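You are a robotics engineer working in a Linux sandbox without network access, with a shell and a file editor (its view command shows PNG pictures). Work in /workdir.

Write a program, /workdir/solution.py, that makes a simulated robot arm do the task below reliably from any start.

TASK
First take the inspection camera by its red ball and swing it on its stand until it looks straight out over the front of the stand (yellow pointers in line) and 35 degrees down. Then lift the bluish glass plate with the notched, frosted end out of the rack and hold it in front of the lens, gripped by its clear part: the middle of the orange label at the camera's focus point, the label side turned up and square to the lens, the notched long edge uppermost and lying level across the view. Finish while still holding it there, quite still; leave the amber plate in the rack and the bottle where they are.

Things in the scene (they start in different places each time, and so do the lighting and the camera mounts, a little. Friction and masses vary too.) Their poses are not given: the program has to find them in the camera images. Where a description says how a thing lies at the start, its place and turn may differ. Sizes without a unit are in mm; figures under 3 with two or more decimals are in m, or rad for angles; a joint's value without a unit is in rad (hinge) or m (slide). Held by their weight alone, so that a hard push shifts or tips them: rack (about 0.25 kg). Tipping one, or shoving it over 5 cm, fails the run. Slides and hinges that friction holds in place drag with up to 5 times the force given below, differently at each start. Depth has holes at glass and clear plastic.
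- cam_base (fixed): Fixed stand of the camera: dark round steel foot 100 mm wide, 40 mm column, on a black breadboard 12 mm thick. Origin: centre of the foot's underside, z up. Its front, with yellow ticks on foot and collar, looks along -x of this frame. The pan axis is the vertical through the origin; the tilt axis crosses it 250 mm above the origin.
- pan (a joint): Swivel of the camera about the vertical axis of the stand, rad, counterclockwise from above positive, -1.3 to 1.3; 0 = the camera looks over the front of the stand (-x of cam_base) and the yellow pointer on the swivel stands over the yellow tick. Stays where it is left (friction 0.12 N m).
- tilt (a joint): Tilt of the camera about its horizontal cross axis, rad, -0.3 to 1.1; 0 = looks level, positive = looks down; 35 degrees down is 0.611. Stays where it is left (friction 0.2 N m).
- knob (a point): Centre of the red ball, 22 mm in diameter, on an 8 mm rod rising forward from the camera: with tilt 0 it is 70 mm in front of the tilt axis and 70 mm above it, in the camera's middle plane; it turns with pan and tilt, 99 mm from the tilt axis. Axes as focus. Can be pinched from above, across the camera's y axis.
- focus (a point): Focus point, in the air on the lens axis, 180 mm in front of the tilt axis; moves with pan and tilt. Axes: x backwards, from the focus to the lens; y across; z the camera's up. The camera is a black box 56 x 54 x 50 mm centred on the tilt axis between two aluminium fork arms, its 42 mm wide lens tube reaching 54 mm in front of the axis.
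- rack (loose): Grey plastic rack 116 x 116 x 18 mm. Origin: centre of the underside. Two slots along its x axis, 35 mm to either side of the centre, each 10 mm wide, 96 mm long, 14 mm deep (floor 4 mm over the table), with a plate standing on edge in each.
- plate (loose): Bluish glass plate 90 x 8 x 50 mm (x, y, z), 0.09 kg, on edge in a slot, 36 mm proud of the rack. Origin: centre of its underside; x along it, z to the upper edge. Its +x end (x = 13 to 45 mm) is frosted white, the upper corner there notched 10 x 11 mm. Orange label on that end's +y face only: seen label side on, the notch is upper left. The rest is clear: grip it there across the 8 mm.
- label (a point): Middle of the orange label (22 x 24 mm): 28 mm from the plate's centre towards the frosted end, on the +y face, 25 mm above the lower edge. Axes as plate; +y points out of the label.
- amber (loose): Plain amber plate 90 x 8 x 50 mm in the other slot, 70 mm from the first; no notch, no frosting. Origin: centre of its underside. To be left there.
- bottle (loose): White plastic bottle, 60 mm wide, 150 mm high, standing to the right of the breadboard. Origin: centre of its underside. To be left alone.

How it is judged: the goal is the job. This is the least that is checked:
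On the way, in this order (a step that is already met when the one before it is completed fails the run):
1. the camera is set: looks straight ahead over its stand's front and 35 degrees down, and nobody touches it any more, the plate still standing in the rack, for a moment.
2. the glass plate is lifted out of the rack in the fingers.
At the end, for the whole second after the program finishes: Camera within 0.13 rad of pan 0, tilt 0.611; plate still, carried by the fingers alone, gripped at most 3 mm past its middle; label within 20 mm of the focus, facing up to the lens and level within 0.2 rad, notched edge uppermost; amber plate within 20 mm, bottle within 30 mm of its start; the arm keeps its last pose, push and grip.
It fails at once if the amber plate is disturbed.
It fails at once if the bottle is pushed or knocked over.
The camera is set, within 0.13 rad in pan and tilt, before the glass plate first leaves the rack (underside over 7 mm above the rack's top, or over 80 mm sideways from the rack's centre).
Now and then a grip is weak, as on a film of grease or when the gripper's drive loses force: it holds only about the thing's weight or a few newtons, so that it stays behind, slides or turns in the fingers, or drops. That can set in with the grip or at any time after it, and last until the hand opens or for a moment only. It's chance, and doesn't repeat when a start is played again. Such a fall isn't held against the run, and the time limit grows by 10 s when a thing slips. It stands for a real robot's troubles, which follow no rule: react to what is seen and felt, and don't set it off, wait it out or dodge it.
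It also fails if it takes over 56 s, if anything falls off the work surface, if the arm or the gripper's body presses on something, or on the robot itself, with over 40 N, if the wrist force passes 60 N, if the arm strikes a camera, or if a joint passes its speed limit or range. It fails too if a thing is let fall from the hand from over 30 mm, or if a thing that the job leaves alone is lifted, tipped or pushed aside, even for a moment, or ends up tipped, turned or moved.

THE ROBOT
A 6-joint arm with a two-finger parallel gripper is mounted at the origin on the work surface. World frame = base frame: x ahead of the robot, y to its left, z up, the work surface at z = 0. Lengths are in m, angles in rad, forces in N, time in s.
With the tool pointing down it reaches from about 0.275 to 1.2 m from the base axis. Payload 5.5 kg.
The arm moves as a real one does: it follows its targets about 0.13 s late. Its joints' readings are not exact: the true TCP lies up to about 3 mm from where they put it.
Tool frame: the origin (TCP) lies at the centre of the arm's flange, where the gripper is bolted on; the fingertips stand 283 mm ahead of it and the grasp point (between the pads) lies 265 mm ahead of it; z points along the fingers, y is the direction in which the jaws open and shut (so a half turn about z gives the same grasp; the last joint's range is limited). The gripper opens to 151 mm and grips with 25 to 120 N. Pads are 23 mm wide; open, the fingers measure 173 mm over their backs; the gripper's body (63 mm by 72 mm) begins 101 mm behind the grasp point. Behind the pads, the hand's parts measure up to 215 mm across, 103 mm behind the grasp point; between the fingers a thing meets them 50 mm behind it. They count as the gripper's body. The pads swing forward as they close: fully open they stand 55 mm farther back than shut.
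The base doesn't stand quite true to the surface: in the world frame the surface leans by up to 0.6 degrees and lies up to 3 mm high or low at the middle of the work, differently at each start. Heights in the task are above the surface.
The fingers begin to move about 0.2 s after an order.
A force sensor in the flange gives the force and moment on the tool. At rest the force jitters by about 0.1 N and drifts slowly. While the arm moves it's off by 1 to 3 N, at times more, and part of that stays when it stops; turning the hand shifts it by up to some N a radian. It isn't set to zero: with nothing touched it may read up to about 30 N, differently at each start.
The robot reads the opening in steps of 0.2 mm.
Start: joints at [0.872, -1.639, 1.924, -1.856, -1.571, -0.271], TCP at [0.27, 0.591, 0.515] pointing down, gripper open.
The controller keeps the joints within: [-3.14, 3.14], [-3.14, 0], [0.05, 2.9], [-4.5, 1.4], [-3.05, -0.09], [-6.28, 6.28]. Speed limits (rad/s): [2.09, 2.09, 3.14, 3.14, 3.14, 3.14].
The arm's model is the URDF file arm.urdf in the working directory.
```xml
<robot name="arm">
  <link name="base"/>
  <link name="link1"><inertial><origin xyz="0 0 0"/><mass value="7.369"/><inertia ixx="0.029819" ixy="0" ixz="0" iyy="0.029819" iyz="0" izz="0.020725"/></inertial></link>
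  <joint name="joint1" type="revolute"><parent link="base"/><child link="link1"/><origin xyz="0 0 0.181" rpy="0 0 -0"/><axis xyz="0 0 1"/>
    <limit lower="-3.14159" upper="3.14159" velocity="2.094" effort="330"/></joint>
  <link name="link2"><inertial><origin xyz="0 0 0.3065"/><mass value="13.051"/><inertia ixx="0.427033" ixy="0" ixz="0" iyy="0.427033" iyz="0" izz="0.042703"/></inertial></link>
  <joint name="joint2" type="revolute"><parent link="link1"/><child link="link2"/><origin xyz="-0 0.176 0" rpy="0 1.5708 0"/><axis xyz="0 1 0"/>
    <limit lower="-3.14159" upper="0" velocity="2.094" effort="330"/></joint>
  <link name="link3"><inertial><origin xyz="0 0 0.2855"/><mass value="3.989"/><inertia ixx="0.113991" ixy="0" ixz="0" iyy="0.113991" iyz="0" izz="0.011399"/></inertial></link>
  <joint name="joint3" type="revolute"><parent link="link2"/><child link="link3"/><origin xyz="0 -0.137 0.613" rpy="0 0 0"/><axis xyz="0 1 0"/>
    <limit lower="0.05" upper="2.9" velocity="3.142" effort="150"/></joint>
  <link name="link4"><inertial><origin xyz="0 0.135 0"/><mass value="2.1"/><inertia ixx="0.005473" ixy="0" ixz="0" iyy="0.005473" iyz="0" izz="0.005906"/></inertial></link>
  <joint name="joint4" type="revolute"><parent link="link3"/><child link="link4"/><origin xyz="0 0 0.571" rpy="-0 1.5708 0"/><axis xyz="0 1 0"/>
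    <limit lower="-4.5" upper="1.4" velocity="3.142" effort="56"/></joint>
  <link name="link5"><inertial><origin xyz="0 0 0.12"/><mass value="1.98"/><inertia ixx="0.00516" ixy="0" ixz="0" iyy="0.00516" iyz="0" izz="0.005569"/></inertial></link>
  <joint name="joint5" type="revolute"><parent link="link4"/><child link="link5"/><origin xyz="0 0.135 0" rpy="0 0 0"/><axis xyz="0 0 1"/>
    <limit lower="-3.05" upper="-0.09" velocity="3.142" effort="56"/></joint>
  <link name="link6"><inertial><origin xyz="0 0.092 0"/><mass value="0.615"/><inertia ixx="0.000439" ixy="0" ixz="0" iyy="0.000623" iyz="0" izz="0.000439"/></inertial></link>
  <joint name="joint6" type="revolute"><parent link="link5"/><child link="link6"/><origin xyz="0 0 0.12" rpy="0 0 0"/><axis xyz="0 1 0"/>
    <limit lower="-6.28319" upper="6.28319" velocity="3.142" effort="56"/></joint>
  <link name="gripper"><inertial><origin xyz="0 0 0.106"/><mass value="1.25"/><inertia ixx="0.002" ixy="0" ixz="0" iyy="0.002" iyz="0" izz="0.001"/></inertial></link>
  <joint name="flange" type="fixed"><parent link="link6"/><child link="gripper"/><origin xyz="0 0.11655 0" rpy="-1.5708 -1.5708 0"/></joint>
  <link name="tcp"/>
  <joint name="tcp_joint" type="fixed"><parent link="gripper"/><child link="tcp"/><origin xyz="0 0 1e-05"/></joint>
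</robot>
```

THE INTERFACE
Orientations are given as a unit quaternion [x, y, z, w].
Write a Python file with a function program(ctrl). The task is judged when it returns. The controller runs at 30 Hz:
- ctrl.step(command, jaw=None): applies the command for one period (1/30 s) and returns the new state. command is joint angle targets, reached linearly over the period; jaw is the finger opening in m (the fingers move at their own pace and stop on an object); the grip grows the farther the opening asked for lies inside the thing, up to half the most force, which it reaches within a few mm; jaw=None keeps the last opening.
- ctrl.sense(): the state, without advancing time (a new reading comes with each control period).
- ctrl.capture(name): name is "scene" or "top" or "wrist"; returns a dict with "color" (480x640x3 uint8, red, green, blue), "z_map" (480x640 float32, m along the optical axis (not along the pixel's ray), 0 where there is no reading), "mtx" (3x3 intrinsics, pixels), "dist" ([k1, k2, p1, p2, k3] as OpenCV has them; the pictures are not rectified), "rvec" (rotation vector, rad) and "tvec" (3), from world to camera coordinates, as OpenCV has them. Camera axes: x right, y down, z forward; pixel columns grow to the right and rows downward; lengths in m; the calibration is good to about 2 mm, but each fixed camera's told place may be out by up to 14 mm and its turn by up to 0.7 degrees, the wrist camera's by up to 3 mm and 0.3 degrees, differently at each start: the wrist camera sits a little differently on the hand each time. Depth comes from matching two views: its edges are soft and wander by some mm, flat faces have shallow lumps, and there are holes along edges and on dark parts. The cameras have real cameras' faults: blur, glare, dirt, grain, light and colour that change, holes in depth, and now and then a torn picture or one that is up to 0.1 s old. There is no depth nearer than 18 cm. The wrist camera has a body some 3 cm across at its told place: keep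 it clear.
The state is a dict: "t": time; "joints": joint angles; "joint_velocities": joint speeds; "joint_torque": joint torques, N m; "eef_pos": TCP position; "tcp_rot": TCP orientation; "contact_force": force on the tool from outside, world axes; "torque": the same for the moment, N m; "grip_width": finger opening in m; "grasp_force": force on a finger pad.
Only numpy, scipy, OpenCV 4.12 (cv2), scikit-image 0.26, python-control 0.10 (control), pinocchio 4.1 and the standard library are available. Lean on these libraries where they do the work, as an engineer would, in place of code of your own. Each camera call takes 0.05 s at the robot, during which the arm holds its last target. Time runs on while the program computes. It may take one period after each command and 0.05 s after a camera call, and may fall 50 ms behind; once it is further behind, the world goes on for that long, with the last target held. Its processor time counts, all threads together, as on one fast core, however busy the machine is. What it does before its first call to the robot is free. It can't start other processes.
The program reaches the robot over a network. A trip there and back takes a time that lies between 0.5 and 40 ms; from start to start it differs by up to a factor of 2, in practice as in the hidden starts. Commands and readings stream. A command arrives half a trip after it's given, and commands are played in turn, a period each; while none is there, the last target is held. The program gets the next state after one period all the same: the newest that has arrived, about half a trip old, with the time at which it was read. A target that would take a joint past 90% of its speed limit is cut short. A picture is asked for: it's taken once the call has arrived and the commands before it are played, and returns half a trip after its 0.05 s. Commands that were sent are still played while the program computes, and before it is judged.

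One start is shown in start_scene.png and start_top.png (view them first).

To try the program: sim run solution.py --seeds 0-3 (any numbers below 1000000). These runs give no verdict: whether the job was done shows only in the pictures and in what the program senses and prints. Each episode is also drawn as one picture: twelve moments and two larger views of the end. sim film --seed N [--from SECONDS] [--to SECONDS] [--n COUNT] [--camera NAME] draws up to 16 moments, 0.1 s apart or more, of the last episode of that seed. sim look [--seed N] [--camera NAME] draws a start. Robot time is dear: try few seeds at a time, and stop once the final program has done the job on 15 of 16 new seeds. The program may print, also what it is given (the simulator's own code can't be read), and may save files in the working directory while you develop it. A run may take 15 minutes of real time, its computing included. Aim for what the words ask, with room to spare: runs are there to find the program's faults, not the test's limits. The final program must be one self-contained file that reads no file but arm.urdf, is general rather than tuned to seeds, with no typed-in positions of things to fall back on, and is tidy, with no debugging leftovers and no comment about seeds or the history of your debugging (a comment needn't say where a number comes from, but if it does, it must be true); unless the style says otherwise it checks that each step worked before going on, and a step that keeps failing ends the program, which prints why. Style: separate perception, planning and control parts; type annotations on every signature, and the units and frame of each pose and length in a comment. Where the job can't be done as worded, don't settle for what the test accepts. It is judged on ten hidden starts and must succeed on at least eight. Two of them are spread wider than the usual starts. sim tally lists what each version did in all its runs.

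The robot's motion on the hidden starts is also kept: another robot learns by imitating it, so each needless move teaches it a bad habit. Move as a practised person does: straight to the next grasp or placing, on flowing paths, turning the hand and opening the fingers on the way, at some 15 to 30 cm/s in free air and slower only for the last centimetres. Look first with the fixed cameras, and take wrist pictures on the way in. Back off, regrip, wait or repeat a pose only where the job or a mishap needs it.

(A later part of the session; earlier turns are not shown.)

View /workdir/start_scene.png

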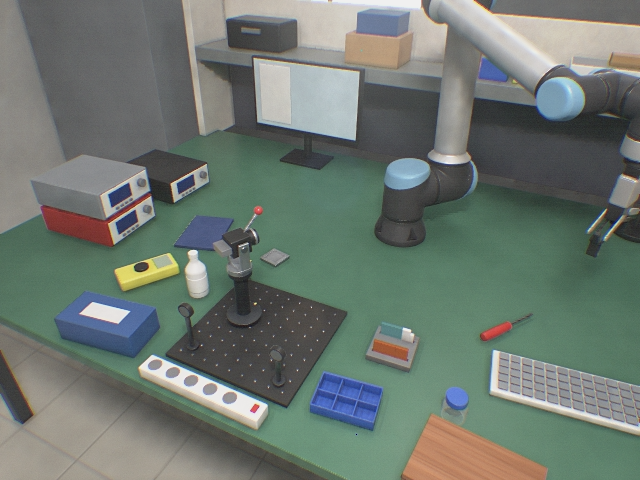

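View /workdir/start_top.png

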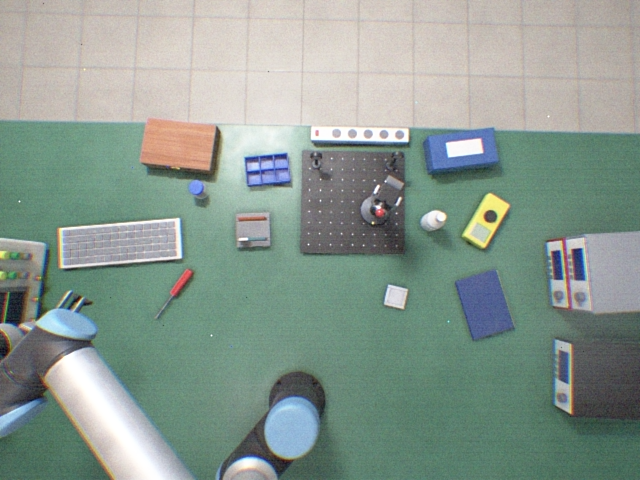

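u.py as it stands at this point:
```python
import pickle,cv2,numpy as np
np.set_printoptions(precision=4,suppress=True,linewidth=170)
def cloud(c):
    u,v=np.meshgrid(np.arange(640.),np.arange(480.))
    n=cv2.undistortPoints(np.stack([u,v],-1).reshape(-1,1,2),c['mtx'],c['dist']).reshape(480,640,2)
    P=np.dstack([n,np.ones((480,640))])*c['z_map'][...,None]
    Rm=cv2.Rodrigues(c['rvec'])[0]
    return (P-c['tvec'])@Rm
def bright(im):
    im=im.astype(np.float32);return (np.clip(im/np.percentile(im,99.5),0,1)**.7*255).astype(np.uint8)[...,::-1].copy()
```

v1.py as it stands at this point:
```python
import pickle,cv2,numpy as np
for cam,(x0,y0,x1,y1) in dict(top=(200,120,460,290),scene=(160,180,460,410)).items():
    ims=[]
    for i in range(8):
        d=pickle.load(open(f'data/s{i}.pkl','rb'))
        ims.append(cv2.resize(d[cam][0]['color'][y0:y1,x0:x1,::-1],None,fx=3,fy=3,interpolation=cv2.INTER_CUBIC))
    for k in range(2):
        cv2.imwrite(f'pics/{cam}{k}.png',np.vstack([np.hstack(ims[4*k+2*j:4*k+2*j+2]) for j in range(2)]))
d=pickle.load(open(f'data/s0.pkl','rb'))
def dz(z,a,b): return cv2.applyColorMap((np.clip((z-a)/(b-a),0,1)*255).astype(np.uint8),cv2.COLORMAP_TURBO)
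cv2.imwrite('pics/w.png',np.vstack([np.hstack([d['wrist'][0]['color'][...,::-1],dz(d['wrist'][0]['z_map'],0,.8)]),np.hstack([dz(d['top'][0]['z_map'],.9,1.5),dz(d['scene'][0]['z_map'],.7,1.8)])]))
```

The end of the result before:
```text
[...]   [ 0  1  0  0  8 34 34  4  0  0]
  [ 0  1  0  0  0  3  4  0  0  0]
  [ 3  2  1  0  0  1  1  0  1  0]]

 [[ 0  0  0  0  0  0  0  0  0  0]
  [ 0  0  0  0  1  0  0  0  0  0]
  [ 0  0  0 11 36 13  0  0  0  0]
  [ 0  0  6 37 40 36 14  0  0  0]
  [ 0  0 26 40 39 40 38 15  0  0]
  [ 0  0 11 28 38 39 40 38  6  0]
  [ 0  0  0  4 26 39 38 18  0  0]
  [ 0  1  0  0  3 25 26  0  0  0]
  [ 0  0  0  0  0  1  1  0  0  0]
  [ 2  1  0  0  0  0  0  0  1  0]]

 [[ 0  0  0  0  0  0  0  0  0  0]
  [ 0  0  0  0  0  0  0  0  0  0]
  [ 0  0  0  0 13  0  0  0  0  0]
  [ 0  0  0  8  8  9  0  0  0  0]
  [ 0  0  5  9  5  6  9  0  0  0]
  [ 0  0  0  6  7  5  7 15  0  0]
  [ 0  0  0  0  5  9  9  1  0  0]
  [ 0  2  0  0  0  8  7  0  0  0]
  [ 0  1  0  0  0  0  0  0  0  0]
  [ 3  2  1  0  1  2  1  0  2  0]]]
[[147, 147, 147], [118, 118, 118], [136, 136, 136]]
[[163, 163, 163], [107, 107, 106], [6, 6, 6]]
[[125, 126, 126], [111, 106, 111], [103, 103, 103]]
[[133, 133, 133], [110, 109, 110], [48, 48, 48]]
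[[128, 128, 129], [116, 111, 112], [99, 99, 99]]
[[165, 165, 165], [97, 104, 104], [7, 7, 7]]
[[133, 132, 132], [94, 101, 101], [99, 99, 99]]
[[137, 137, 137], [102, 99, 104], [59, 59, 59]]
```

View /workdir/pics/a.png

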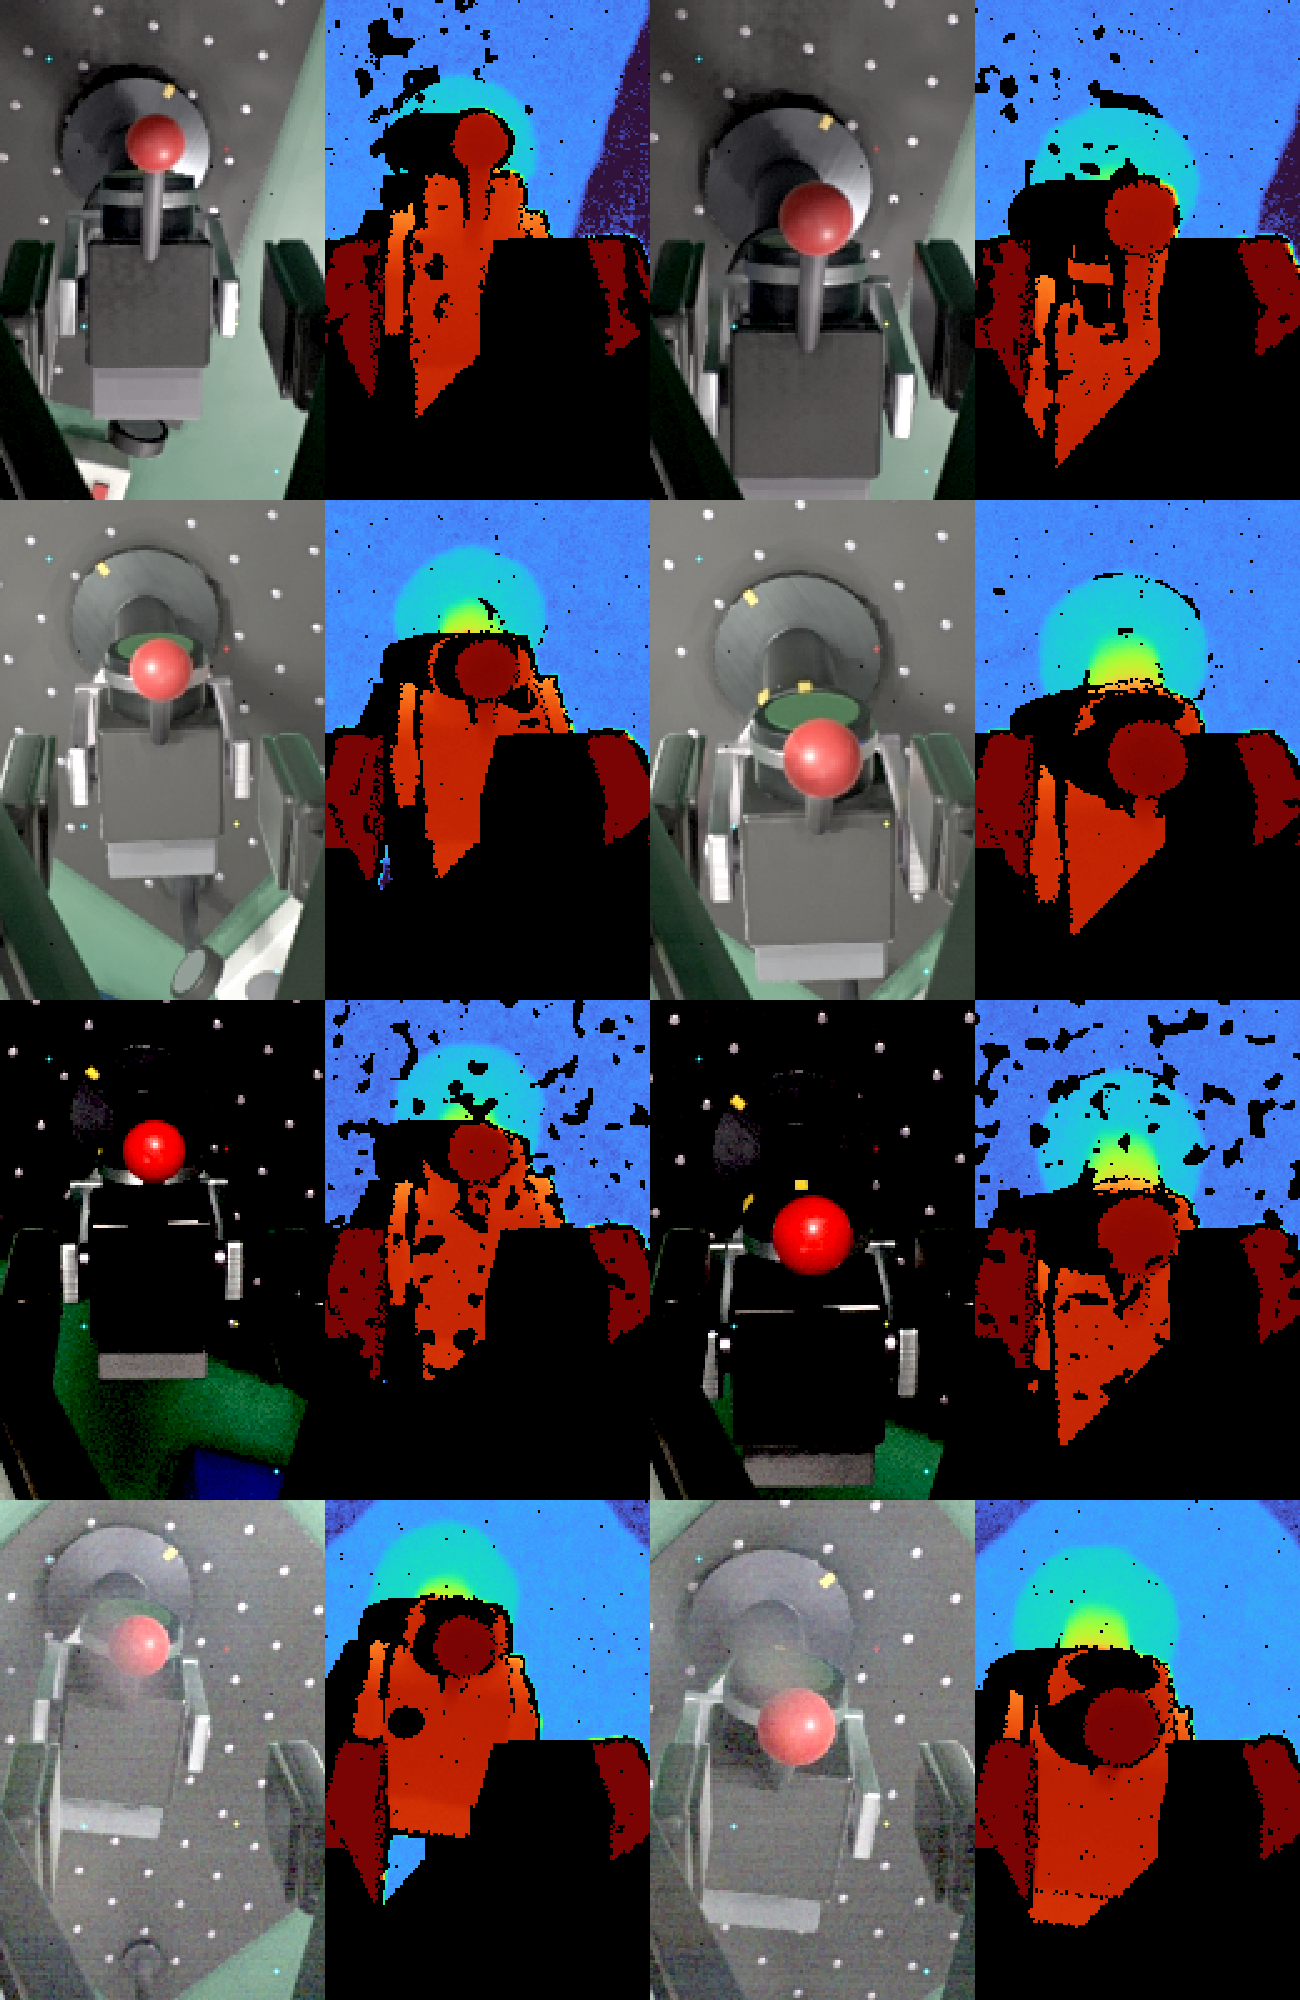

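```bash
cd /workdir; cat > v3.py <<'E'
from u import *
from scipy.optimize import least_squares
from skimage.measure import find_contours
for i in range(3,7):
  d=pickle.load(open(f'data/w{i}.pkl','rb'))
  for k in range(2,8):
    c=d[k][1];P=cloud(c);ok=c['z_map']>0;Rm=cv2.Rodrigues(c['rvec'])[0];C=-Rm.T@c['tvec']
    im=c['color'].astype(float);Q=P[ok&(abs(P[...,2])<.03)&(im[...,1]>1.15*im[...,0])&(P[...,0]<.9)][::7]
    A=np.c_[Q[:,:2]-[.55,0],np.ones(len(Q))];m=np.ones(len(Q),bool)
    for t in(.01,.005,.003,.003): co=np.linalg.lstsq(A[m],Q[m,2])[0];m=abs(A@co-Q[:,2])<t
    print(i,k,'h %.2f'%C[2],co,'%.4f'%np.std((A@co-Q[:,2])[m]))
    if k in(3,4):
      r=im[...,0]-im[...,1];r[:150]=0;r[300:]=0;r[:,:280]=0;r[:,380:]=0
      mk=(r>.45*np.percentile(r[r>20],80)).astype(np.uint8);cs=max(cv2.findContours(mk,0,1)[0],key=cv2.contourArea);mk[:]=0;cv2.fillConvexPoly(mk,cv2.convexHull(cs),1)
      v,u=np.nonzero(mk);ray=np.r_[cv2.undistortPoints(np.array([[[u.mean(),v.mean()]]]),c['mtx'],c['dist']).ravel(),1]@Rm
      zs=.011*390.5/np.sqrt(len(u)/np.pi);B=P[(cv2.erode(mk,np.ones((7,7)))>0)&ok]
      zd=least_squares(lambda z:np.linalg.norm(B-C-z*ray,axis=1)-.011,[zs+.02],loss='soft_l1',f_scale=.001).x[0];b=C+zd*ray
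      H=P[...,2]-((P[...,:2]-[.55,0])@co[:2]+co[2])
      near=ok&(np.linalg.norm(P[...,:2]-b[:2],axis=2)<.14);f=near&(H>.02)&(H<.03);g=np.median(P[f],0)
      rr=np.linalg.norm(P[...,:2]-g[:2],axis=2);top=np.median(H[f]);bo=np.median(H[ok&(rr>.075)&(rr<.1)])
      cc=np.vstack(find_contours(H,(top+bo)/2,mask=ok&(rr<.09)&(H<.035)))
      def hit(px,h):
        D=np.c_[cv2.undistortPoints(px.reshape(-1,1,2).copy(),c['mtx'],c['dist'])[:,0],np.ones(len(px))]@Rm
        return C+D*((g[2]-top+h-C[2])/D[:,2:])
      E=hit(cc[:,::-1],(top+bo)/2)[:,:2]
      s=least_squares(lambda p:np.linalg.norm(E-p[:2],axis=1)-p[2],[*g[:2],.05],loss='soft_l1',f_scale=.001);s=least_squares(lambda p:np.linalg.norm(E-p[:2],axis=1)-p[2],s.x,loss='cauchy',f_scale=.001)
      y=cv2.GaussianBlur(np.minimum(im[...,0],im[...,1])-im[...,2],(0,0),1.2);y[:160]=0;y[205:]=0;y[:,:290]=0;y[:,360:]=0
      v,u=np.nonzero(y>.6*y.max());t=hit(np.array([[u.mean(),v.mean()]]),top+.001)[0,:2]-s.x[:2]
      n=np.r_[-co[:2],1];o=np.r_[s.x[:2],g[2]-top+bo]
      print('     ball',b,'zs %.4f zd %.4f'%(zs,zd),'board %.4f top %.4f'%(bo,top),'foot',s.x,'res %.4f'%np.median(abs(s.fun)),'tick r %.4f yaw %.3f'%(np.hypot(*t),np.arctan2(-t[1],-t[0])),'R %.4f %.4f'%(np.linalg.norm(b-o-.25*n),np.linalg.norm(b-o-[0,0,.25])))
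E
python3 v3.py
```

```text
3 2 h 0.65 [ 0.0136  0.0018 -0.0011] 0.0013
3 3 h 0.66 [ 0.0176 -0.0011 -0.0024] 0.0013
     ball [ 0.5673 -0.118   0.3114] zs 0.3807 zd 0.3613 board 0.0126 top 0.0270 foot [ 0.6563 -0.0989  0.0514] res 0.0003 tick r 0.0486 yaw -0.220 R 0.1001 0.1038
3 4 h 0.58 [ 0.0177 -0.0011 -0.0023] 0.0011
     ball [ 0.5603 -0.1201  0.3298] zs 0.3078 zd 0.2670 board 0.0125 top 0.0275 foot [ 0.6541 -0.0983  0.0502] res 0.0005 tick r 0.0475 yaw -0.212 R 0.1146 0.1181
3 5 h 0.60 [ 0.0173  0.0012 -0.0014] 0.0012
3 6 h 0.40 [ 0.0171  0.0013 -0.0011] 0.0009
3 7 h 0.31 [ 0.0171  0.0012 -0.001 ] 0.0008
4 2 h 0.65 [-0.0014 -0.0022 -0.001 ] 0.0013
4 3 h 0.66 [-0.0001 -0.0061 -0.0022] 0.0013
     ball [ 0.6181 -0.1275  0.3344] zs 0.3493 zd 0.3440 board 0.0119 top 0.0273 foot [ 0.6633 -0.1803  0.0513] res 0.0007 tick r 0.0486 yaw -0.283 R 0.1006 0.1014
4 4 h 0.58 [ 0.     -0.006  -0.0021] 0.0012
     ball [ 0.6177 -0.127   0.3347] zs 0.2747 zd 0.2690 board 0.0119 top 0.0275 foot [ 0.6622 -0.1797  0.0507] res 0.0004 tick r 0.0482 yaw -0.275 R 0.1002 0.1010
4 5 h 0.60 [ 0.0012 -0.0015 -0.0015] 0.0012
4 6 h 0.40 [ 0.0011 -0.0016 -0.001 ] 0.0009
4 7 h 0.31 [ 0.0012 -0.0016 -0.0007] 0.0008
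5 2 h 0.65 [ 0.0047  0.0111 -0.0027] 0.0012
5 3 h 0.65 [ 0.0051  0.0069 -0.0029] 0.0012
     ball [ 0.5908 -0.1526  0.3454] zs 0.3621 zd 0.3220 board 0.0119 top 0.0273 foot [ 0.6275 -0.2214  0.0506] res 0.0005 tick r 0.0467 yaw -0.337 R 0.1177 0.1171
5 4 h 0.57 [ 0.0055  0.0063 -0.0029] 0.0012
     ball [ 0.5898 -0.1515  0.3445] zs 0.2795 zd 0.2478 board 0.0121 top 0.0277 foot [ 0.6269 -0.2215  0.0496] res 0.0003 tick r 0.0471 yaw -0.338 R 0.1176 0.1171
5 5 h 0.60 [ 0.0057  0.0092 -0.0026] 0.0012
5 6 h 0.40 [ 0.0059  0.0092 -0.0025] 0.0009
5 7 h 0.31 [ 0.0057  0.0092 -0.0024] 0.0008
6 2 h 0.65 [-0.0033  0.0014  0.0044] 0.0012
6 3 h 0.68 [ 0.0006 -0.0008  0.003 ] 0.0013
     ball [ 0.5765 -0.3285  0.3622] zs 0.3885 zd 0.3306 board 0.0109 top 0.0272 foot [ 0.6288 -0.2856  0.0509] res 0.0006 tick r 0.0461 yaw 0.001 R 0.1192 0.1191
6 4 h 0.60 [ 0.0006 -0.0009  0.003 ] 0.0012
     ball [ 0.5765 -0.3296  0.3615] zs 0.2851 zd 0.2566 board 0.0110 top 0.0275 foot [ 0.6289 -0.2852  0.0507] res 0.0005 tick r 0.0473 yaw 0.010 R 0.1190 0.1190
6 5 h 0.60 [0.0001 0.0014 0.0039] 0.0012
6 6 h 0.40 [0.0001 0.0014 0.004 ] 0.0009
6 7 h 0.31 [-0.0001  0.0015  0.004 ] 0.0008
```

```bash
cd /workdir; mkdir -p src; cat > src/0head.py <<'E'
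"""Aim the inspection camera by its ball, then hold the glass plate's label at its focus.

Units are m, rad, s and N. Poses are in the world (robot base) frame unless a comment names another.
The parts are: geometry, perception, planning, control, and the job that ties them together.
"""
from __future__ import annotations

import itertools
from dataclasses import dataclass
from typing import Any, Iterator

import cv2
import numpy as np
import pinocchio as pin
from scipy.interpolate import BSpline, PchipInterpolator
from scipy.ndimage import gaussian_filter1d, maximum_filter1d
from scipy.optimize import least_squares
from scipy.spatial.transform import Rotation

cv2.setNumThreads(1)

# ============================================================================================
# Geometry
# ============================================================================================

Array = np.ndarray
# Pose: [x, y, z, yaw, roll, pitch] (m, rad; world), the rotation being Rz(yaw) Rx(roll) Ry(pitch).
# For the hand it is the grasp point; with all angles 0 the fingers point down and tool x is world x.
Pose = np.ndarray
# Frame: 4 x 4 homogeneous transform (m) from a thing's own frame to the world.
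Frame = np.ndarray

UP = np.array([0.0, 0.0, 1.0])                  # world
PERIOD = 1 / 30                                 # s
GRASP_REACH = 0.265                             # m along tool z, flange to grasp point

BALL_RADIUS = 0.011                             # m
BALL_ARM = 0.099                                # m, tilt axis to ball
BALL_RISE = np.pi / 4                           # rad, ball above the lens axis
PIVOT_HEIGHT = 0.250                            # m, tilt axis above the foot's underside
BOARD_HEIGHT = 0.012                            # m above the surface
FOOT_HEIGHT = 0.027                             # m above the surface, top of the foot
FOOT_RADIUS = 0.050                             # m
FOCUS_DISTANCE = 0.180                          # m in front of the tilt axis
GOAL_TILT = np.radians(35.0)                    # rad

RACK_HEIGHT = 0.018                             # m above the surface
SLOT_FLOOR = 0.004                              # m above the surface
SLOT_SPACING = 0.070                            # m
PLATE_HALF = 0.045                              # m, plate frame, half length along x
PLATE_THICK = 0.008                             # m, plate frame y
PLATE_HEIGHT = 0.050                            # m, plate frame z
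FROST_START = 0.013                             # m, plate frame x
LABEL = np.array([0.028, 0.004, 0.025])         # m, plate frame


class Failure(Exception):
    """A step of the job that could not be made to work."""


def wrap(angle: float) -> float:
    """The same angle (rad) within +-pi."""
    return (angle + np.pi) % (2 * np.pi) - np.pi


def frame_of(pose: Pose) -> Frame:
    frame = np.eye(4)
    frame[:3, :3] = pin.rpy.rpyToMatrix(pose[4], 0.0, pose[3]) @ pin.rpy.rpyToMatrix(0.0, pose[5], 0.0)
    frame[:3, 3] = pose[:3]
    return frame


def place(frame: Frame, points: Array) -> Array:
    """Points (m) given in `frame`, in the world."""
    return np.asarray(points) @ frame[:3, :3].T + frame[:3, 3]


def moved(pose: Pose, shift: Array) -> Pose:
    """`pose` displaced by `shift` (m, world)."""
    return np.r_[pose[:3] + shift, pose[3:]]


def lattice(*axes: Array) -> Array:
    """Every combination of the values on the given axes, one per row."""
    return np.stack(np.meshgrid(*axes, indexing="ij"), -1).reshape(-1, len(axes))


@dataclass
class Surface:
    """The work surface as the plane z = slope . (x, y) + level (m, world)."""
    slope: Array
    level: float

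    @property
    def normal(self) -> Array:
        return np.r_[-self.slope, 1.0]

    def height(self, points: Array) -> Array:
        """Height (m) of world points above the surface."""
        return points[..., 2] - points[..., :2] @ self.slope - self.level

    def point(self, xy: Array, height: float) -> Array:
        """World points `height` (m) above the surface at world `xy` (m)."""
        return np.concatenate([xy, np.asarray(xy @ self.slope + self.level + height)[..., None]], -1)


@dataclass
class Stand:
    """The inspection camera on its stand."""
    pivot: Array    # m, world: where the pan and tilt axes cross
    ball: Array     # m, world: centre of the red ball
    front: float    # rad, world: heading of the stand's front

    @property
    def heading(self) -> float:
        """Heading of the lens (rad, world)."""
        return float(np.arctan2(*(self.ball - self.pivot)[1::-1]))

    @property
    def pan(self) -> float:
        return wrap(self.heading - self.front)

    @property
    def tilt(self) -> float:
        arm = self.ball - self.pivot
        return float(BALL_RISE - np.arctan2(arm[2], np.hypot(*arm[:2])))

    @property
    def aim_error(self) -> float:
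        """The larger of the pan's and the tilt's distance from the goal (rad)."""
        return max(abs(self.pan), abs(self.tilt - GOAL_TILT))


def direction(heading: float, rise: float = 0.0) -> Array:
    """Unit vector (world) with the given heading and angle above level (rad)."""
    return np.array([np.cos(heading) * np.cos(rise), np.sin(heading) * np.cos(rise), np.sin(rise)])


E
cat > src/1perc.py <<'E'
# ============================================================================================
# Perception
# ============================================================================================

class View:
    """One picture with its camera model. Pixels are (column, row)."""

    def __init__(self, shot: dict[str, Array]) -> None:
        self.color, self.depth = shot["color"], shot["z_map"]
        self.mtx, self.dist = np.asarray(shot["mtx"], float), np.asarray(shot["dist"], float)
        self.rot = cv2.Rodrigues(np.asarray(shot["rvec"], float))[0]    # world to camera
        self.eye = -self.rot.T @ np.ravel(shot["tvec"])                 # m, world

    def rays(self, pixels: Array) -> Array:
        """World directions through the pixels, scaled to 1 m along the optical axis."""
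        flat = cv2.undistortPoints(np.array(pixels, float, order="C").reshape(-1, 1, 2), self.mtx, self.dist)
        return np.c_[flat[:, 0], np.ones(len(flat))] @ self.rot

    def project(self, points: Array) -> Array:
        """Pixels of world points (m); the slight tangential distortion is left out."""
        local = (points - self.eye) @ self.rot.T
        flat = local[..., :2] / np.maximum(local[..., 2:], 0.01)
        r2 = np.minimum(flat[..., :1] ** 2 + flat[..., 1:] ** 2, 1.5)
        flat = flat * (1 + r2 * (self.dist[0] + r2 * (self.dist[1] + r2 * self.dist[4])))
        return flat * np.diag(self.mtx)[:2] + self.mtx[:2, 2]

    def cloud(self, pixels: Array) -> Array:
        """World points (m) seen at whole-numbered pixels; NaN where there is no depth."""
        depth = self.depth[pixels[:, 1], pixels[:, 0]]
        return self.eye + self.rays(pixels) * np.where(depth > 0, depth, np.nan)[:, None]

    def cast(self, pixels: Array, surface: Surface, height: float) -> Array:
        """World points (m) where the pixels' rays are `height` (m) above the surface."""
        rays = self.rays(pixels)
        return self.eye + rays * ((height - surface.height(self.eye)) / (rays @ surface.normal))[:, None]

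    def sample(self, image: Array, points: Array, blend: int = cv2.INTER_LINEAR) -> Array:
        """Values of `image` at a 2-D array of world points (m); 0 outside the picture."""
        return cv2.remap(image, self.project(points).astype(np.float32), None, blend).astype(np.float32)


def level_patch(surface: Surface, centre: Array, height: float, half: float, step: float) -> Array:
    """Square grid of world points around `centre`, `height` above the surface (all in m)."""
    ticks = np.arange(-half, half + step / 2, step)
    return surface.point(centre[:2] + lattice(ticks, ticks), height).reshape(len(ticks), len(ticks), 3)


def redness(rgb: Array) -> Array:
    """High for red and amber, whatever the exposure."""
    r, g, b = np.moveaxis(rgb, -1, 0)
    return (r - np.maximum(g, b)) / (r + 10)


def blueness(rgb: Array) -> Array:
    """High for the blue-green of the glass; at most 0 for grey, green and deep blue."""
    r, g, b = np.moveaxis(rgb, -1, 0)
    return np.minimum(b - (r + g) / 2, 1.5 * g - r - b / 2) / ((r + g + b) / 3 + 5)


def blobs(mask: Array, least: int) -> list[Array]:
    """The (column, row) lists of the mask's connected patches of at least `least` cells."""
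    _, labels, stats, _ = cv2.connectedComponentsWithStats(mask.astype(np.uint8))
    return [np.argwhere(labels[y:y + h, x:x + w] == index)[:, ::-1] + (x, y)
            for index, (x, y, w, h, area) in enumerate(stats) if index and area >= least]


def fit_bar(points: Array) -> tuple[Array, float, float, float]:
    """Centre (m, world), heading (rad), length and width (m) of the level bar that the points fill."""
    spread, axes = np.linalg.eigh(np.cov(points[:, :2].T))
    width, length = np.sqrt(12 * np.maximum(spread, 0))
    return points.mean(0), float(np.arctan2(axes[1, 1], axes[0, 1])), float(length), float(width)


def find_surface(view: View) -> Surface | None:
    """The work surface as this view has it: the plane through its bare, green parts."""
    pixels = lattice(np.arange(5, 640, 10), np.arange(5, 480, 10))
    points = view.cloud(pixels)
    rgb = view.color[pixels[:, 1], pixels[:, 0]].astype(float)
    bare = (rgb[:, 1] > 1.15 * rgb[:, 0] + 1) & (rgb[:, 1] > 0.95 * rgb[:, 2])
    points = points[bare & (abs(points[:, 2]) < 0.05) & (np.hypot(*points[:, :2].T) < 1.0)]
    if len(points) < 60:
        return None
    terms = np.c_[points[:, :2], np.ones(len(points))]
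    error = abs(points[:, 2] - np.median(points[:, 2]))
    for _ in range(4):
        kept = error < 3 * np.median(error)
        plane = np.linalg.lstsq(terms[kept], points[kept, 2], rcond=None)[0]
        error = abs(terms @ plane - points[:, 2])
    return Surface(plane[:2], float(plane[2])) if np.hypot(*plane[:2]) < 0.05 else None


def find_balls(view: View, near: Array | None = None) -> list[Array]:
    """Centres (m, world) of red things of the ball's size, looked for around `near` (m, world) if given."""
    low, high = np.zeros(2, int), np.array([640, 480])
    if near is not None:
        centre = view.project(near).astype(int)
        low, high = np.clip(centre - 110, 0, high - 10), np.clip(centre + 110, 10, high)
    red = redness(cv2.GaussianBlur(view.color[low[1]:high[1], low[0]:high[0]].astype(np.float32), (0, 0), 0.8))
    found = []
    for pixels in blobs(red > 0.22, 15):
        outline = cv2.moments(cv2.convexHull((pixels + low).astype(np.int32)))
        if outline["m00"] < 8:
            continue
        ray = view.rays(np.array([outline["m10"], outline["m01"]]) / outline["m00"])[0]
        ray /= np.linalg.norm(ray)
        offsets = view.cloud(pixels + low) - view.eye
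        along = offsets @ ray
        aside2 = (offsets ** 2).sum(1) - along ** 2
        cap = aside2 < (0.7 * BALL_RADIUS) ** 2
        if cap.sum() < 4:
            continue
        distance = np.median(along[cap] + np.sqrt(BALL_RADIUS ** 2 - aside2[cap]))
        radius = np.sqrt(len(pixels) / np.pi) * distance / view.mtx[0, 0]
        if 0.65 < radius / BALL_RADIUS < 1.6:
            found.append(view.eye + distance * ray)
    return found


def find_ball(view: View, near: Array) -> Array | None:
    """Centre (m, world) of the ball expected at `near` (m, world)."""
    balls = [ball for ball in find_balls(view, near) if np.linalg.norm(ball - near) < 0.1]
    return min(balls, key=lambda ball: np.linalg.norm(ball - near), default=None)


def survey_stand(view: View, surface: Surface) -> Stand | None:
    """Rough ball and pivot from a fixed camera. The front is left equal to the lens's heading."""
    for ball in find_balls(view):
        rise = surface.height(ball) - BOARD_HEIGHT - PIVOT_HEIGHT       # m above the tilt axis
        if not -0.05 < rise < 0.12:
            continue
        window = lattice(np.arange(-70, 71), np.arange(-70, 71)) + view.project(ball).astype(int)
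        points = view.cloud(np.clip(window, 0, (639, 479)))
        reach = np.linalg.norm(points - ball, axis=1)
        level = surface.height(points) - BOARD_HEIGHT - PIVOT_HEIGHT
        body = points[(reach > 0.06) & (reach < 0.16) & (level > -0.02) & (level < 0.06)]
        if len(body) < 60:
            continue
        heading = float(np.arctan2(*(ball - body.mean(0))[1::-1]))
        elevation = np.arcsin(np.clip(rise / BALL_ARM, -0.3, 0.88))
        return Stand(ball - BALL_ARM * direction(heading, elevation), ball, heading)
    return None


def find_foot(view: View, surface: Surface, near: Array) -> Array | None:
    """Centre of the foot's top (m, world), from the step at its rim in a wrist depth picture."""
    middle = (BOARD_HEIGHT + FOOT_HEIGHT) / 2
    patch = level_patch(surface, near, middle, 0.085, 0.0015)
    depth = view.sample(view.depth, patch, cv2.INTER_NEAREST)
    eye_height = surface.height(view.eye)
    height = eye_height + (middle - eye_height) * depth / ((patch - view.eye) @ view.rot[2])
    foot = ((height > middle) & (height < FOOT_HEIGHT + 0.006)).astype(np.uint8)
    board = (height <= middle).astype(np.uint8)
    cross = cv2.getStructuringElement(cv2.MORPH_CROSS, (3, 3))
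    rim = patch[(foot & cv2.dilate(board, cross) | board & cv2.dilate(foot, cross)) > 0][:, :2]
    if len(rim) < 60:
        return None
    ticks = np.arange(-0.03, 0.031, 0.004)
    centres = near[:2] + lattice(ticks, ticks)
    votes = (abs(np.linalg.norm(rim[::3] - centres[:, None], axis=2) - FOOT_RADIUS) < 0.003).sum(1)

    def misfit(centre: Array) -> Array:
        return np.linalg.norm(rim - centre, axis=1) - FOOT_RADIUS

    fit = least_squares(misfit, centres[votes.argmax()], loss="cauchy", f_scale=0.0015, xtol=1e-4)
    return surface.point(fit.x, FOOT_HEIGHT) if (abs(fit.fun) < 0.002).sum() >= 50 else None


def find_front(view: View, surface: Surface, foot: Array) -> float | None:
    """Heading (rad, world) of the yellow tick from the foot's centre `foot` (m, world)."""
    patch = level_patch(surface, foot, FOOT_HEIGHT, 0.058, 0.001)
    r, g, b = cv2.split(cv2.GaussianBlur(view.sample(view.color, patch), (0, 0), 1.5))
    offsets = patch[..., :2] - foot[:2]
    on_rim = abs(np.linalg.norm(offsets, axis=2) - 0.046) < 0.010
    yellow = (np.minimum(r, g) - b - 0.5 * abs(r - g)) * on_rim
    spots = blobs(yellow > max(0.5 * yellow.max(), 2.0), 15)
    if not spots:
        return None
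    columns, rows = max(spots, key=lambda spot: yellow[spot[:, 1], spot[:, 0]].max()).T
    if len(rows) > 200:
        return None
    tick = np.average(offsets[rows, columns], axis=0, weights=yellow[rows, columns])
    return float(np.arctan2(tick[1], tick[0]))


def find_stand(view: View, near: Stand) -> Stand | None:
    """Ball, pivot and front from a wrist picture taken from before and above the stand."""
    surface, ball = find_surface(view), find_ball(view, near.ball)
    if surface is None or ball is None:
        return None
    foot = find_foot(view, surface, near.pivot)
    front = None if foot is None else find_front(view, surface, foot)
    if front is None:
        return None
    pivot = foot + (BOARD_HEIGHT + PIVOT_HEIGHT - FOOT_HEIGHT) * surface.normal
    return Stand(pivot, ball, front) if abs(np.linalg.norm(ball - pivot) - BALL_ARM) < 0.007 else None


def plate_points(x_from: float, x_to: float, y: float, z_from: float, z_to: float) -> Array:
    """Points (m, plate frame) spread over a rectangle parallel to the plate's faces."""
    return lattice(np.linspace(x_from, x_to, 8), np.array([y]), np.linspace(z_from, z_to, 3))


def survey_rack(view: View, surface: Surface) -> list[tuple[float, Pose]]:
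    """Possible poses of the racked glass plate in a fixed camera's picture, each with its score.

    Each amber bar gives four: the glass is on either side of it, with the frosted end either way.
    """
    rgb = cv2.GaussianBlur(view.color.astype(np.float32), (0, 0), 0.6)
    red, holes = redness(rgb), (view.depth == 0).astype(np.float32)
    top = SLOT_FLOOR + PLATE_HEIGHT
    nudges = lattice(np.arange(-0.006, 0.007, 0.003), np.arange(-0.006, 0.007, 0.002), np.zeros(1))  # m, plate frame
    found = []
    for pixels in blobs(red > 0.14, 25):
        centre, heading, length, width = fit_bar(view.cast(pixels, surface, (RACK_HEIGHT + top) / 2))
        if not (0.06 < length < 0.15 and width < 0.07) or holes[pixels[:, 1], pixels[:, 0]].mean() < 0.15:
            continue
        options = []
        for turn in np.arange(-0.5, 0.51, 0.04):
            pose = np.r_[surface.point(centre[:2], SLOT_FLOOR), heading + turn, 0.0, 0.0]
            face = plate_points(-PLATE_HALF, PLATE_HALF, 0.0, 0.014, PLATE_HEIGHT)
            match = view.sample(red, place(frame_of(pose), nudges[:, None] + face)).clip(0, 0.4).mean(1)
            options.append((match.max(), np.r_[place(frame_of(pose), nudges[match.argmax()]), pose[3:]]))
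        amber = max(options, key=lambda option: option[0])[1]
        for flip, side in itertools.product((0.0, np.pi), (-1.0, 1.0)):
            pose = amber + (0, 0, 0, flip, 0, 0)
            pose[:3] = place(frame_of(pose), (0.0, side * SLOT_SPACING, 0.0))
            frame = frame_of(pose)
            between = plate_points(-0.03, 0.03, -side * SLOT_SPACING / 2, 0.014, 0.014)
            grey = np.median(view.sample(rgb, place(frame, between[None]))[0], axis=0) + 1
            across = nudges[abs(nudges[:, 0]) < 1e-6, None]
            clear = place(frame, across + plate_points(-0.038, -0.016, 0.0, 0.034, 0.048))
            frosted = place(frame, across + plate_points(0.016, 0.034, 0.0, 0.034, 0.048))
            clear_rgb, frosted_rgb = (view.sample(rgb, part).mean(1) * grey.mean() / grey for part in (clear, frosted))
            paler = (frosted_rgb[:, 0] - clear_rgb[:, 0]) / (frosted_rgb[:, 0] + clear_rgb[:, 0] + 1)
            bluer = blueness(clear_rgb).clip(0) - blueness(frosted_rgb).clip(0)
            score = view.sample(holes, clear).mean(1) * 0.5 + paler.clip(-0.25, 0.25) + 2 * bluer
            found.append((float(score.max() - np.ptp(grey) / grey.mean()), pose))
    return found


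def find_top_edge(view: View, patch: Array, grey: Array) -> tuple[Array, float, float, float] | None:
    """The bar (see fit_bar) that the clear glass makes in a grid of world points; `grey` is a neutral colour."""
    rgb = cv2.GaussianBlur(view.sample(view.color, patch), (0, 0), 1.0) * (grey.mean() / grey)
    blue = blueness(rgb) * (rgb.mean(2) + 5)
    bars = blobs(blue > max(0.5 * cv2.blur(blue, (5, 5)).max(), 1.0), 120)
    if not bars:
        return None
    columns, rows = max(bars, key=len).T
    return fit_bar(patch[rows, columns])


def find_racked_plate(view: View, near: Pose) -> Pose | None:
    """Pose of the glass plate in the rack, from a wrist picture taken above its frosted end."""
    surface = find_surface(view)
    if surface is None:
        return None
    around = level_patch(surface, near, RACK_HEIGHT, 0.08, 0.004).reshape(-1, 3)
    pixels = np.clip(view.project(around).round().astype(int), 0, (639, 479))
    on_rack = abs(surface.height(view.cloud(pixels)) - RACK_HEIGHT) < 0.003
    if on_rack.sum() < 30:
        return None
    grey = np.median(view.color[pixels[on_rack, 1], pixels[on_rack, 0]], axis=0) + 3
    clear_middle = (FROST_START - PLATE_HALF) / 2                       # m, plate frame x
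    patch = level_patch(surface, place(frame_of(near), (clear_middle, 0, 0)), SLOT_FLOOR + PLATE_HEIGHT, 0.06, 0.001)
    bar = find_top_edge(view, patch, grey)
    if bar is None:
        return None
    centre, heading, length, width = bar
    heading = near[3] + wrap(2 * (heading - near[3])) / 2
    if not (0.048 < length < 0.072 and width < 0.016):
        return None
    origin = centre - clear_middle * direction(heading)
    return np.r_[surface.point(origin[:2], SLOT_FLOOR), heading, 0.0, 0.0]


E
cat > v4.py <<'E'
from u import *
import time
exec(open('src/0head.py').read()+open('src/1perc.py').read())
for i in range(8):
  d=pickle.load(open(f'data/s{i}.pkl','rb'))
  for n in('top','scene'):
    t=time.process_time();v=View(d[n][0]);s=find_surface(v);st=survey_stand(v,s);t1=time.process_time();r=sorted(survey_rack(v,s),key=lambda a:-a[0]);t2=time.process_time()
    print(i,n,st and (st.ball,st.pivot,round(st.heading,2)),np.array([a[0] for a in r[:4]]).round(2),len(r),r and r[0][1][:4],'%.3f %.3f'%(t1-t,t2-t1))
    if n=='top':S,Pl=st,r[0][1]
  if 3<=i<7:
    w=pickle.load(open(f'data/w{i}.pkl','rb'))
    for k in(3,4):
      t=time.process_time();st=find_stand(View(w[k][1]),S);print('    ',st,st and (st.pan,st.tilt,np.linalg.norm(st.ball-st.pivot)),time.process_time()-t)
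    for k in(6,7):
      t=time.process_time();print('    ',find_racked_plate(View(w[k][1]),Pl),time.process_time()-t)
E
OMP_NUM_THREADS=1 python3 v4.py
```

```text
0 top (array([ 0.6137, -0.2002,  0.3251]), array([ 0.6949, -0.1795,  0.2724]), -2.89) [ 0.83 -0.2  -0.26 -0.28] 4 [0.5671 0.1288 0.0173 2.6648] 0.022 0.016
0 scene (array([ 0.5912, -0.2025,  0.3291]), array([ 0.67  , -0.1796,  0.2738]), -2.86) [1.02 0.4  0.36 0.13] 12 [0.5539 0.1277 0.0216 2.7116] 0.015 0.030
1 top (array([ 0.5804, -0.1549,  0.3168]), array([ 0.6594, -0.1484,  0.2574]), -3.06) [ 0.86  0.03 -0.23 -0.26] 8 [0.4584 0.2317 0.0054 1.177 ] 0.012 0.019
1 scene (array([0.2912, 0.5612, 0.3734]), array([0.3337, 0.5812, 0.2863]), -2.7) [0.84 0.51 0.19 0.13] 12 [ 0.4718  0.2045 -0.0037  1.0709] 0.012 0.030
2 top (array([ 0.5492, -0.1062,  0.3317]), array([ 0.6274, -0.0889,  0.2735]), -2.92) [1.   0.45 0.42 0.27] 12 [0.427  0.185  0.0175 1.0665] 0.012 0.024
2 scene (array([0.2363, 0.62  , 0.3227]), array([0.3058, 0.5833, 0.2625]), 2.66) [ 0.91  0.    0.   -0.08] 8 [ 0.4127  0.1992 -0.003   0.9987] 0.012 0.022
3 top (array([ 0.5656, -0.1242,  0.3163]), array([ 0.648 , -0.0998,  0.2672]), -2.85) [ 1.04  0.44 -0.13 -0.14] 12 [0.537  0.1173 0.0076 6.1666] 0.011 0.024
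3 scene (array([0.23  , 0.612 , 0.3121]), array([0.301 , 0.5771, 0.2526]), 2.68) [0.94 0.25 0.18 0.17] 24 [ 0.5386  0.1272 -0.0009  6.1496] 0.013 0.045
     Stand(pivot=array([ 0.6509, -0.0979,  0.2615]), ball=array([ 0.567 , -0.1189,  0.3112]), front=2.9307620067406908) (0.45563996048343824, 0.26468192493950893, np.float64(0.09974153535499014)) 0.01145343100000007
     Stand(pivot=array([ 0.65  , -0.0979,  0.2616]), ball=array([ 0.5664, -0.1185,  0.3113]), front=2.919272177211596) (0.46332423120227517, 0.26181476749490806, np.float64(0.09947159775523053)) 0.0076590140000001306
     [0.5348 0.1277 0.0028 6.1306 0.     0.    ] 0.004553875999999901
     [0.5331 0.1283 0.0029 6.1119 0.     0.    ] 0.0036118370000000066
4 top (array([ 0.6097, -0.122 ,  0.3209]), array([ 0.6523, -0.1789,  0.252 ]), 2.21) [ 0.96  0.06 -0.05 -0.11] 16 [ 0.6187  0.2499 -0.0056  1.4712] 0.013 0.032
4 scene (array([0.2779, 0.5608, 0.3878]), array([0.3055, 0.5989, 0.3007]), -2.2) [0.58 0.47 0.26 0.13] 12 [0.6164 0.2424 0.0179 1.4624] 0.015 0.028
     Stand(pivot=array([ 0.6627, -0.1774,  0.2607]), ball=array([ 0.6186, -0.1274,  0.3344]), front=2.8903506848529483) (-0.5966629359707345, -0.05018903418677989, np.float64(0.09941034218330815)) 0.008536823000000027
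     Stand(pivot=array([ 0.6621, -0.1775,  0.2609]), ball=array([ 0.6181, -0.127 ,  0.3348]), front=2.8832410802807975) (-0.5973229422141078, -0.049256120642948265, np.float64(0.09976828846225763)) 0.007196044999999929
     None 0.0038647069999999673
     None 0.0035950979999999078
5 top (array([ 0.593 , -0.1574,  0.3155]), array([ 0.6239, -0.2231,  0.2481]), 2.01) [ 0.97 -0.26 -0.28 -0.43] 4 [ 0.5882  0.1728 -0.0075  3.156 ] 0.012 0.014
5 scene (array([ 0.5911, -0.1684,  0.3318]), array([ 0.647 , -0.2194,  0.268 ]), 2.4) [0.97 0.63 0.51 0.33] 24 [ 0.5883  0.1632  0.0109 -3.1551] 0.016 0.046
     Stand(pivot=array([ 0.626 , -0.2223,  0.2581]), ball=array([ 0.5941, -0.158 ,  0.3264]), front=2.8238780478068763) (-0.79279659489218, 0.02515405015734795, np.float64(0.09907261583253418)) 0.007574903999999938
     Stand(pivot=array([ 0.6261, -0.2233,  0.2581]), ball=array([ 0.5938, -0.1579,  0.3267]), front=2.803771718614633) (-0.77325566109874, 0.03066769573774142, np.float64(0.1001672497354055)) 0.006925934999999939
     [0.5874 0.1705 0.0033 3.111  0.     0.    ] 0.0037571270000000823
     None 0.00345129700000002
6 top (array([ 0.578 , -0.3282,  0.3389]), array([ 0.624 , -0.2793,  0.2661]), -2.33) [ 0.96  0.24  0.22 -0.25] 8 [ 0.5867  0.1821  0.0041 -3.0766] 0.012 0.020
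6 scene (array([ 0.586 , -0.3298,  0.3389]), array([ 0.6366, -0.2874,  0.2651]), -2.44) [0.94 0.4  0.39 0.21] 20 [ 0.5979  0.1833  0.0087 -3.1138] 0.012 0.040
     Stand(pivot=array([ 0.6284, -0.286 ,  0.2652]), ball=array([ 0.581 , -0.3244,  0.3431]), front=3.12957752787986) (0.693119594865129, -0.12055015690165816, np.float64(0.09886787629312353)) 0.008891992999999987
     Stand(pivot=array([ 0.6284, -0.2853,  0.2652]), ball=array([ 0.5813, -0.3245,  0.3435]), front=3.133701953050675) (0.7016623022073132, -0.12168359783742766, np.float64(0.09941572249999801)) 0.008421973000000138
     [ 0.5962  0.1854  0.0082 -3.1124  0.      0.    ] 0.004381726999999946
     [ 0.593   0.1856  0.0082 -3.1188  0.      0.    ] 0.004926095999999935
7 top (array([ 0.6213, -0.0395,  0.3066]), array([ 0.6865, -0.0969,  0.2591]), 2.42) [1.17 0.45 0.15 0.14] 16 [0.5212 0.3195 0.0016 6.0611] 0.011 0.029
7 scene (array([ 0.615 , -0.0277,  0.3216]), array([ 0.6874, -0.0715,  0.2702]), 2.6) [ 0.96 -0.09 -0.28 -0.29] 4 [0.5149 0.3309 0.0157 6.1114] 0.012 0.013
```

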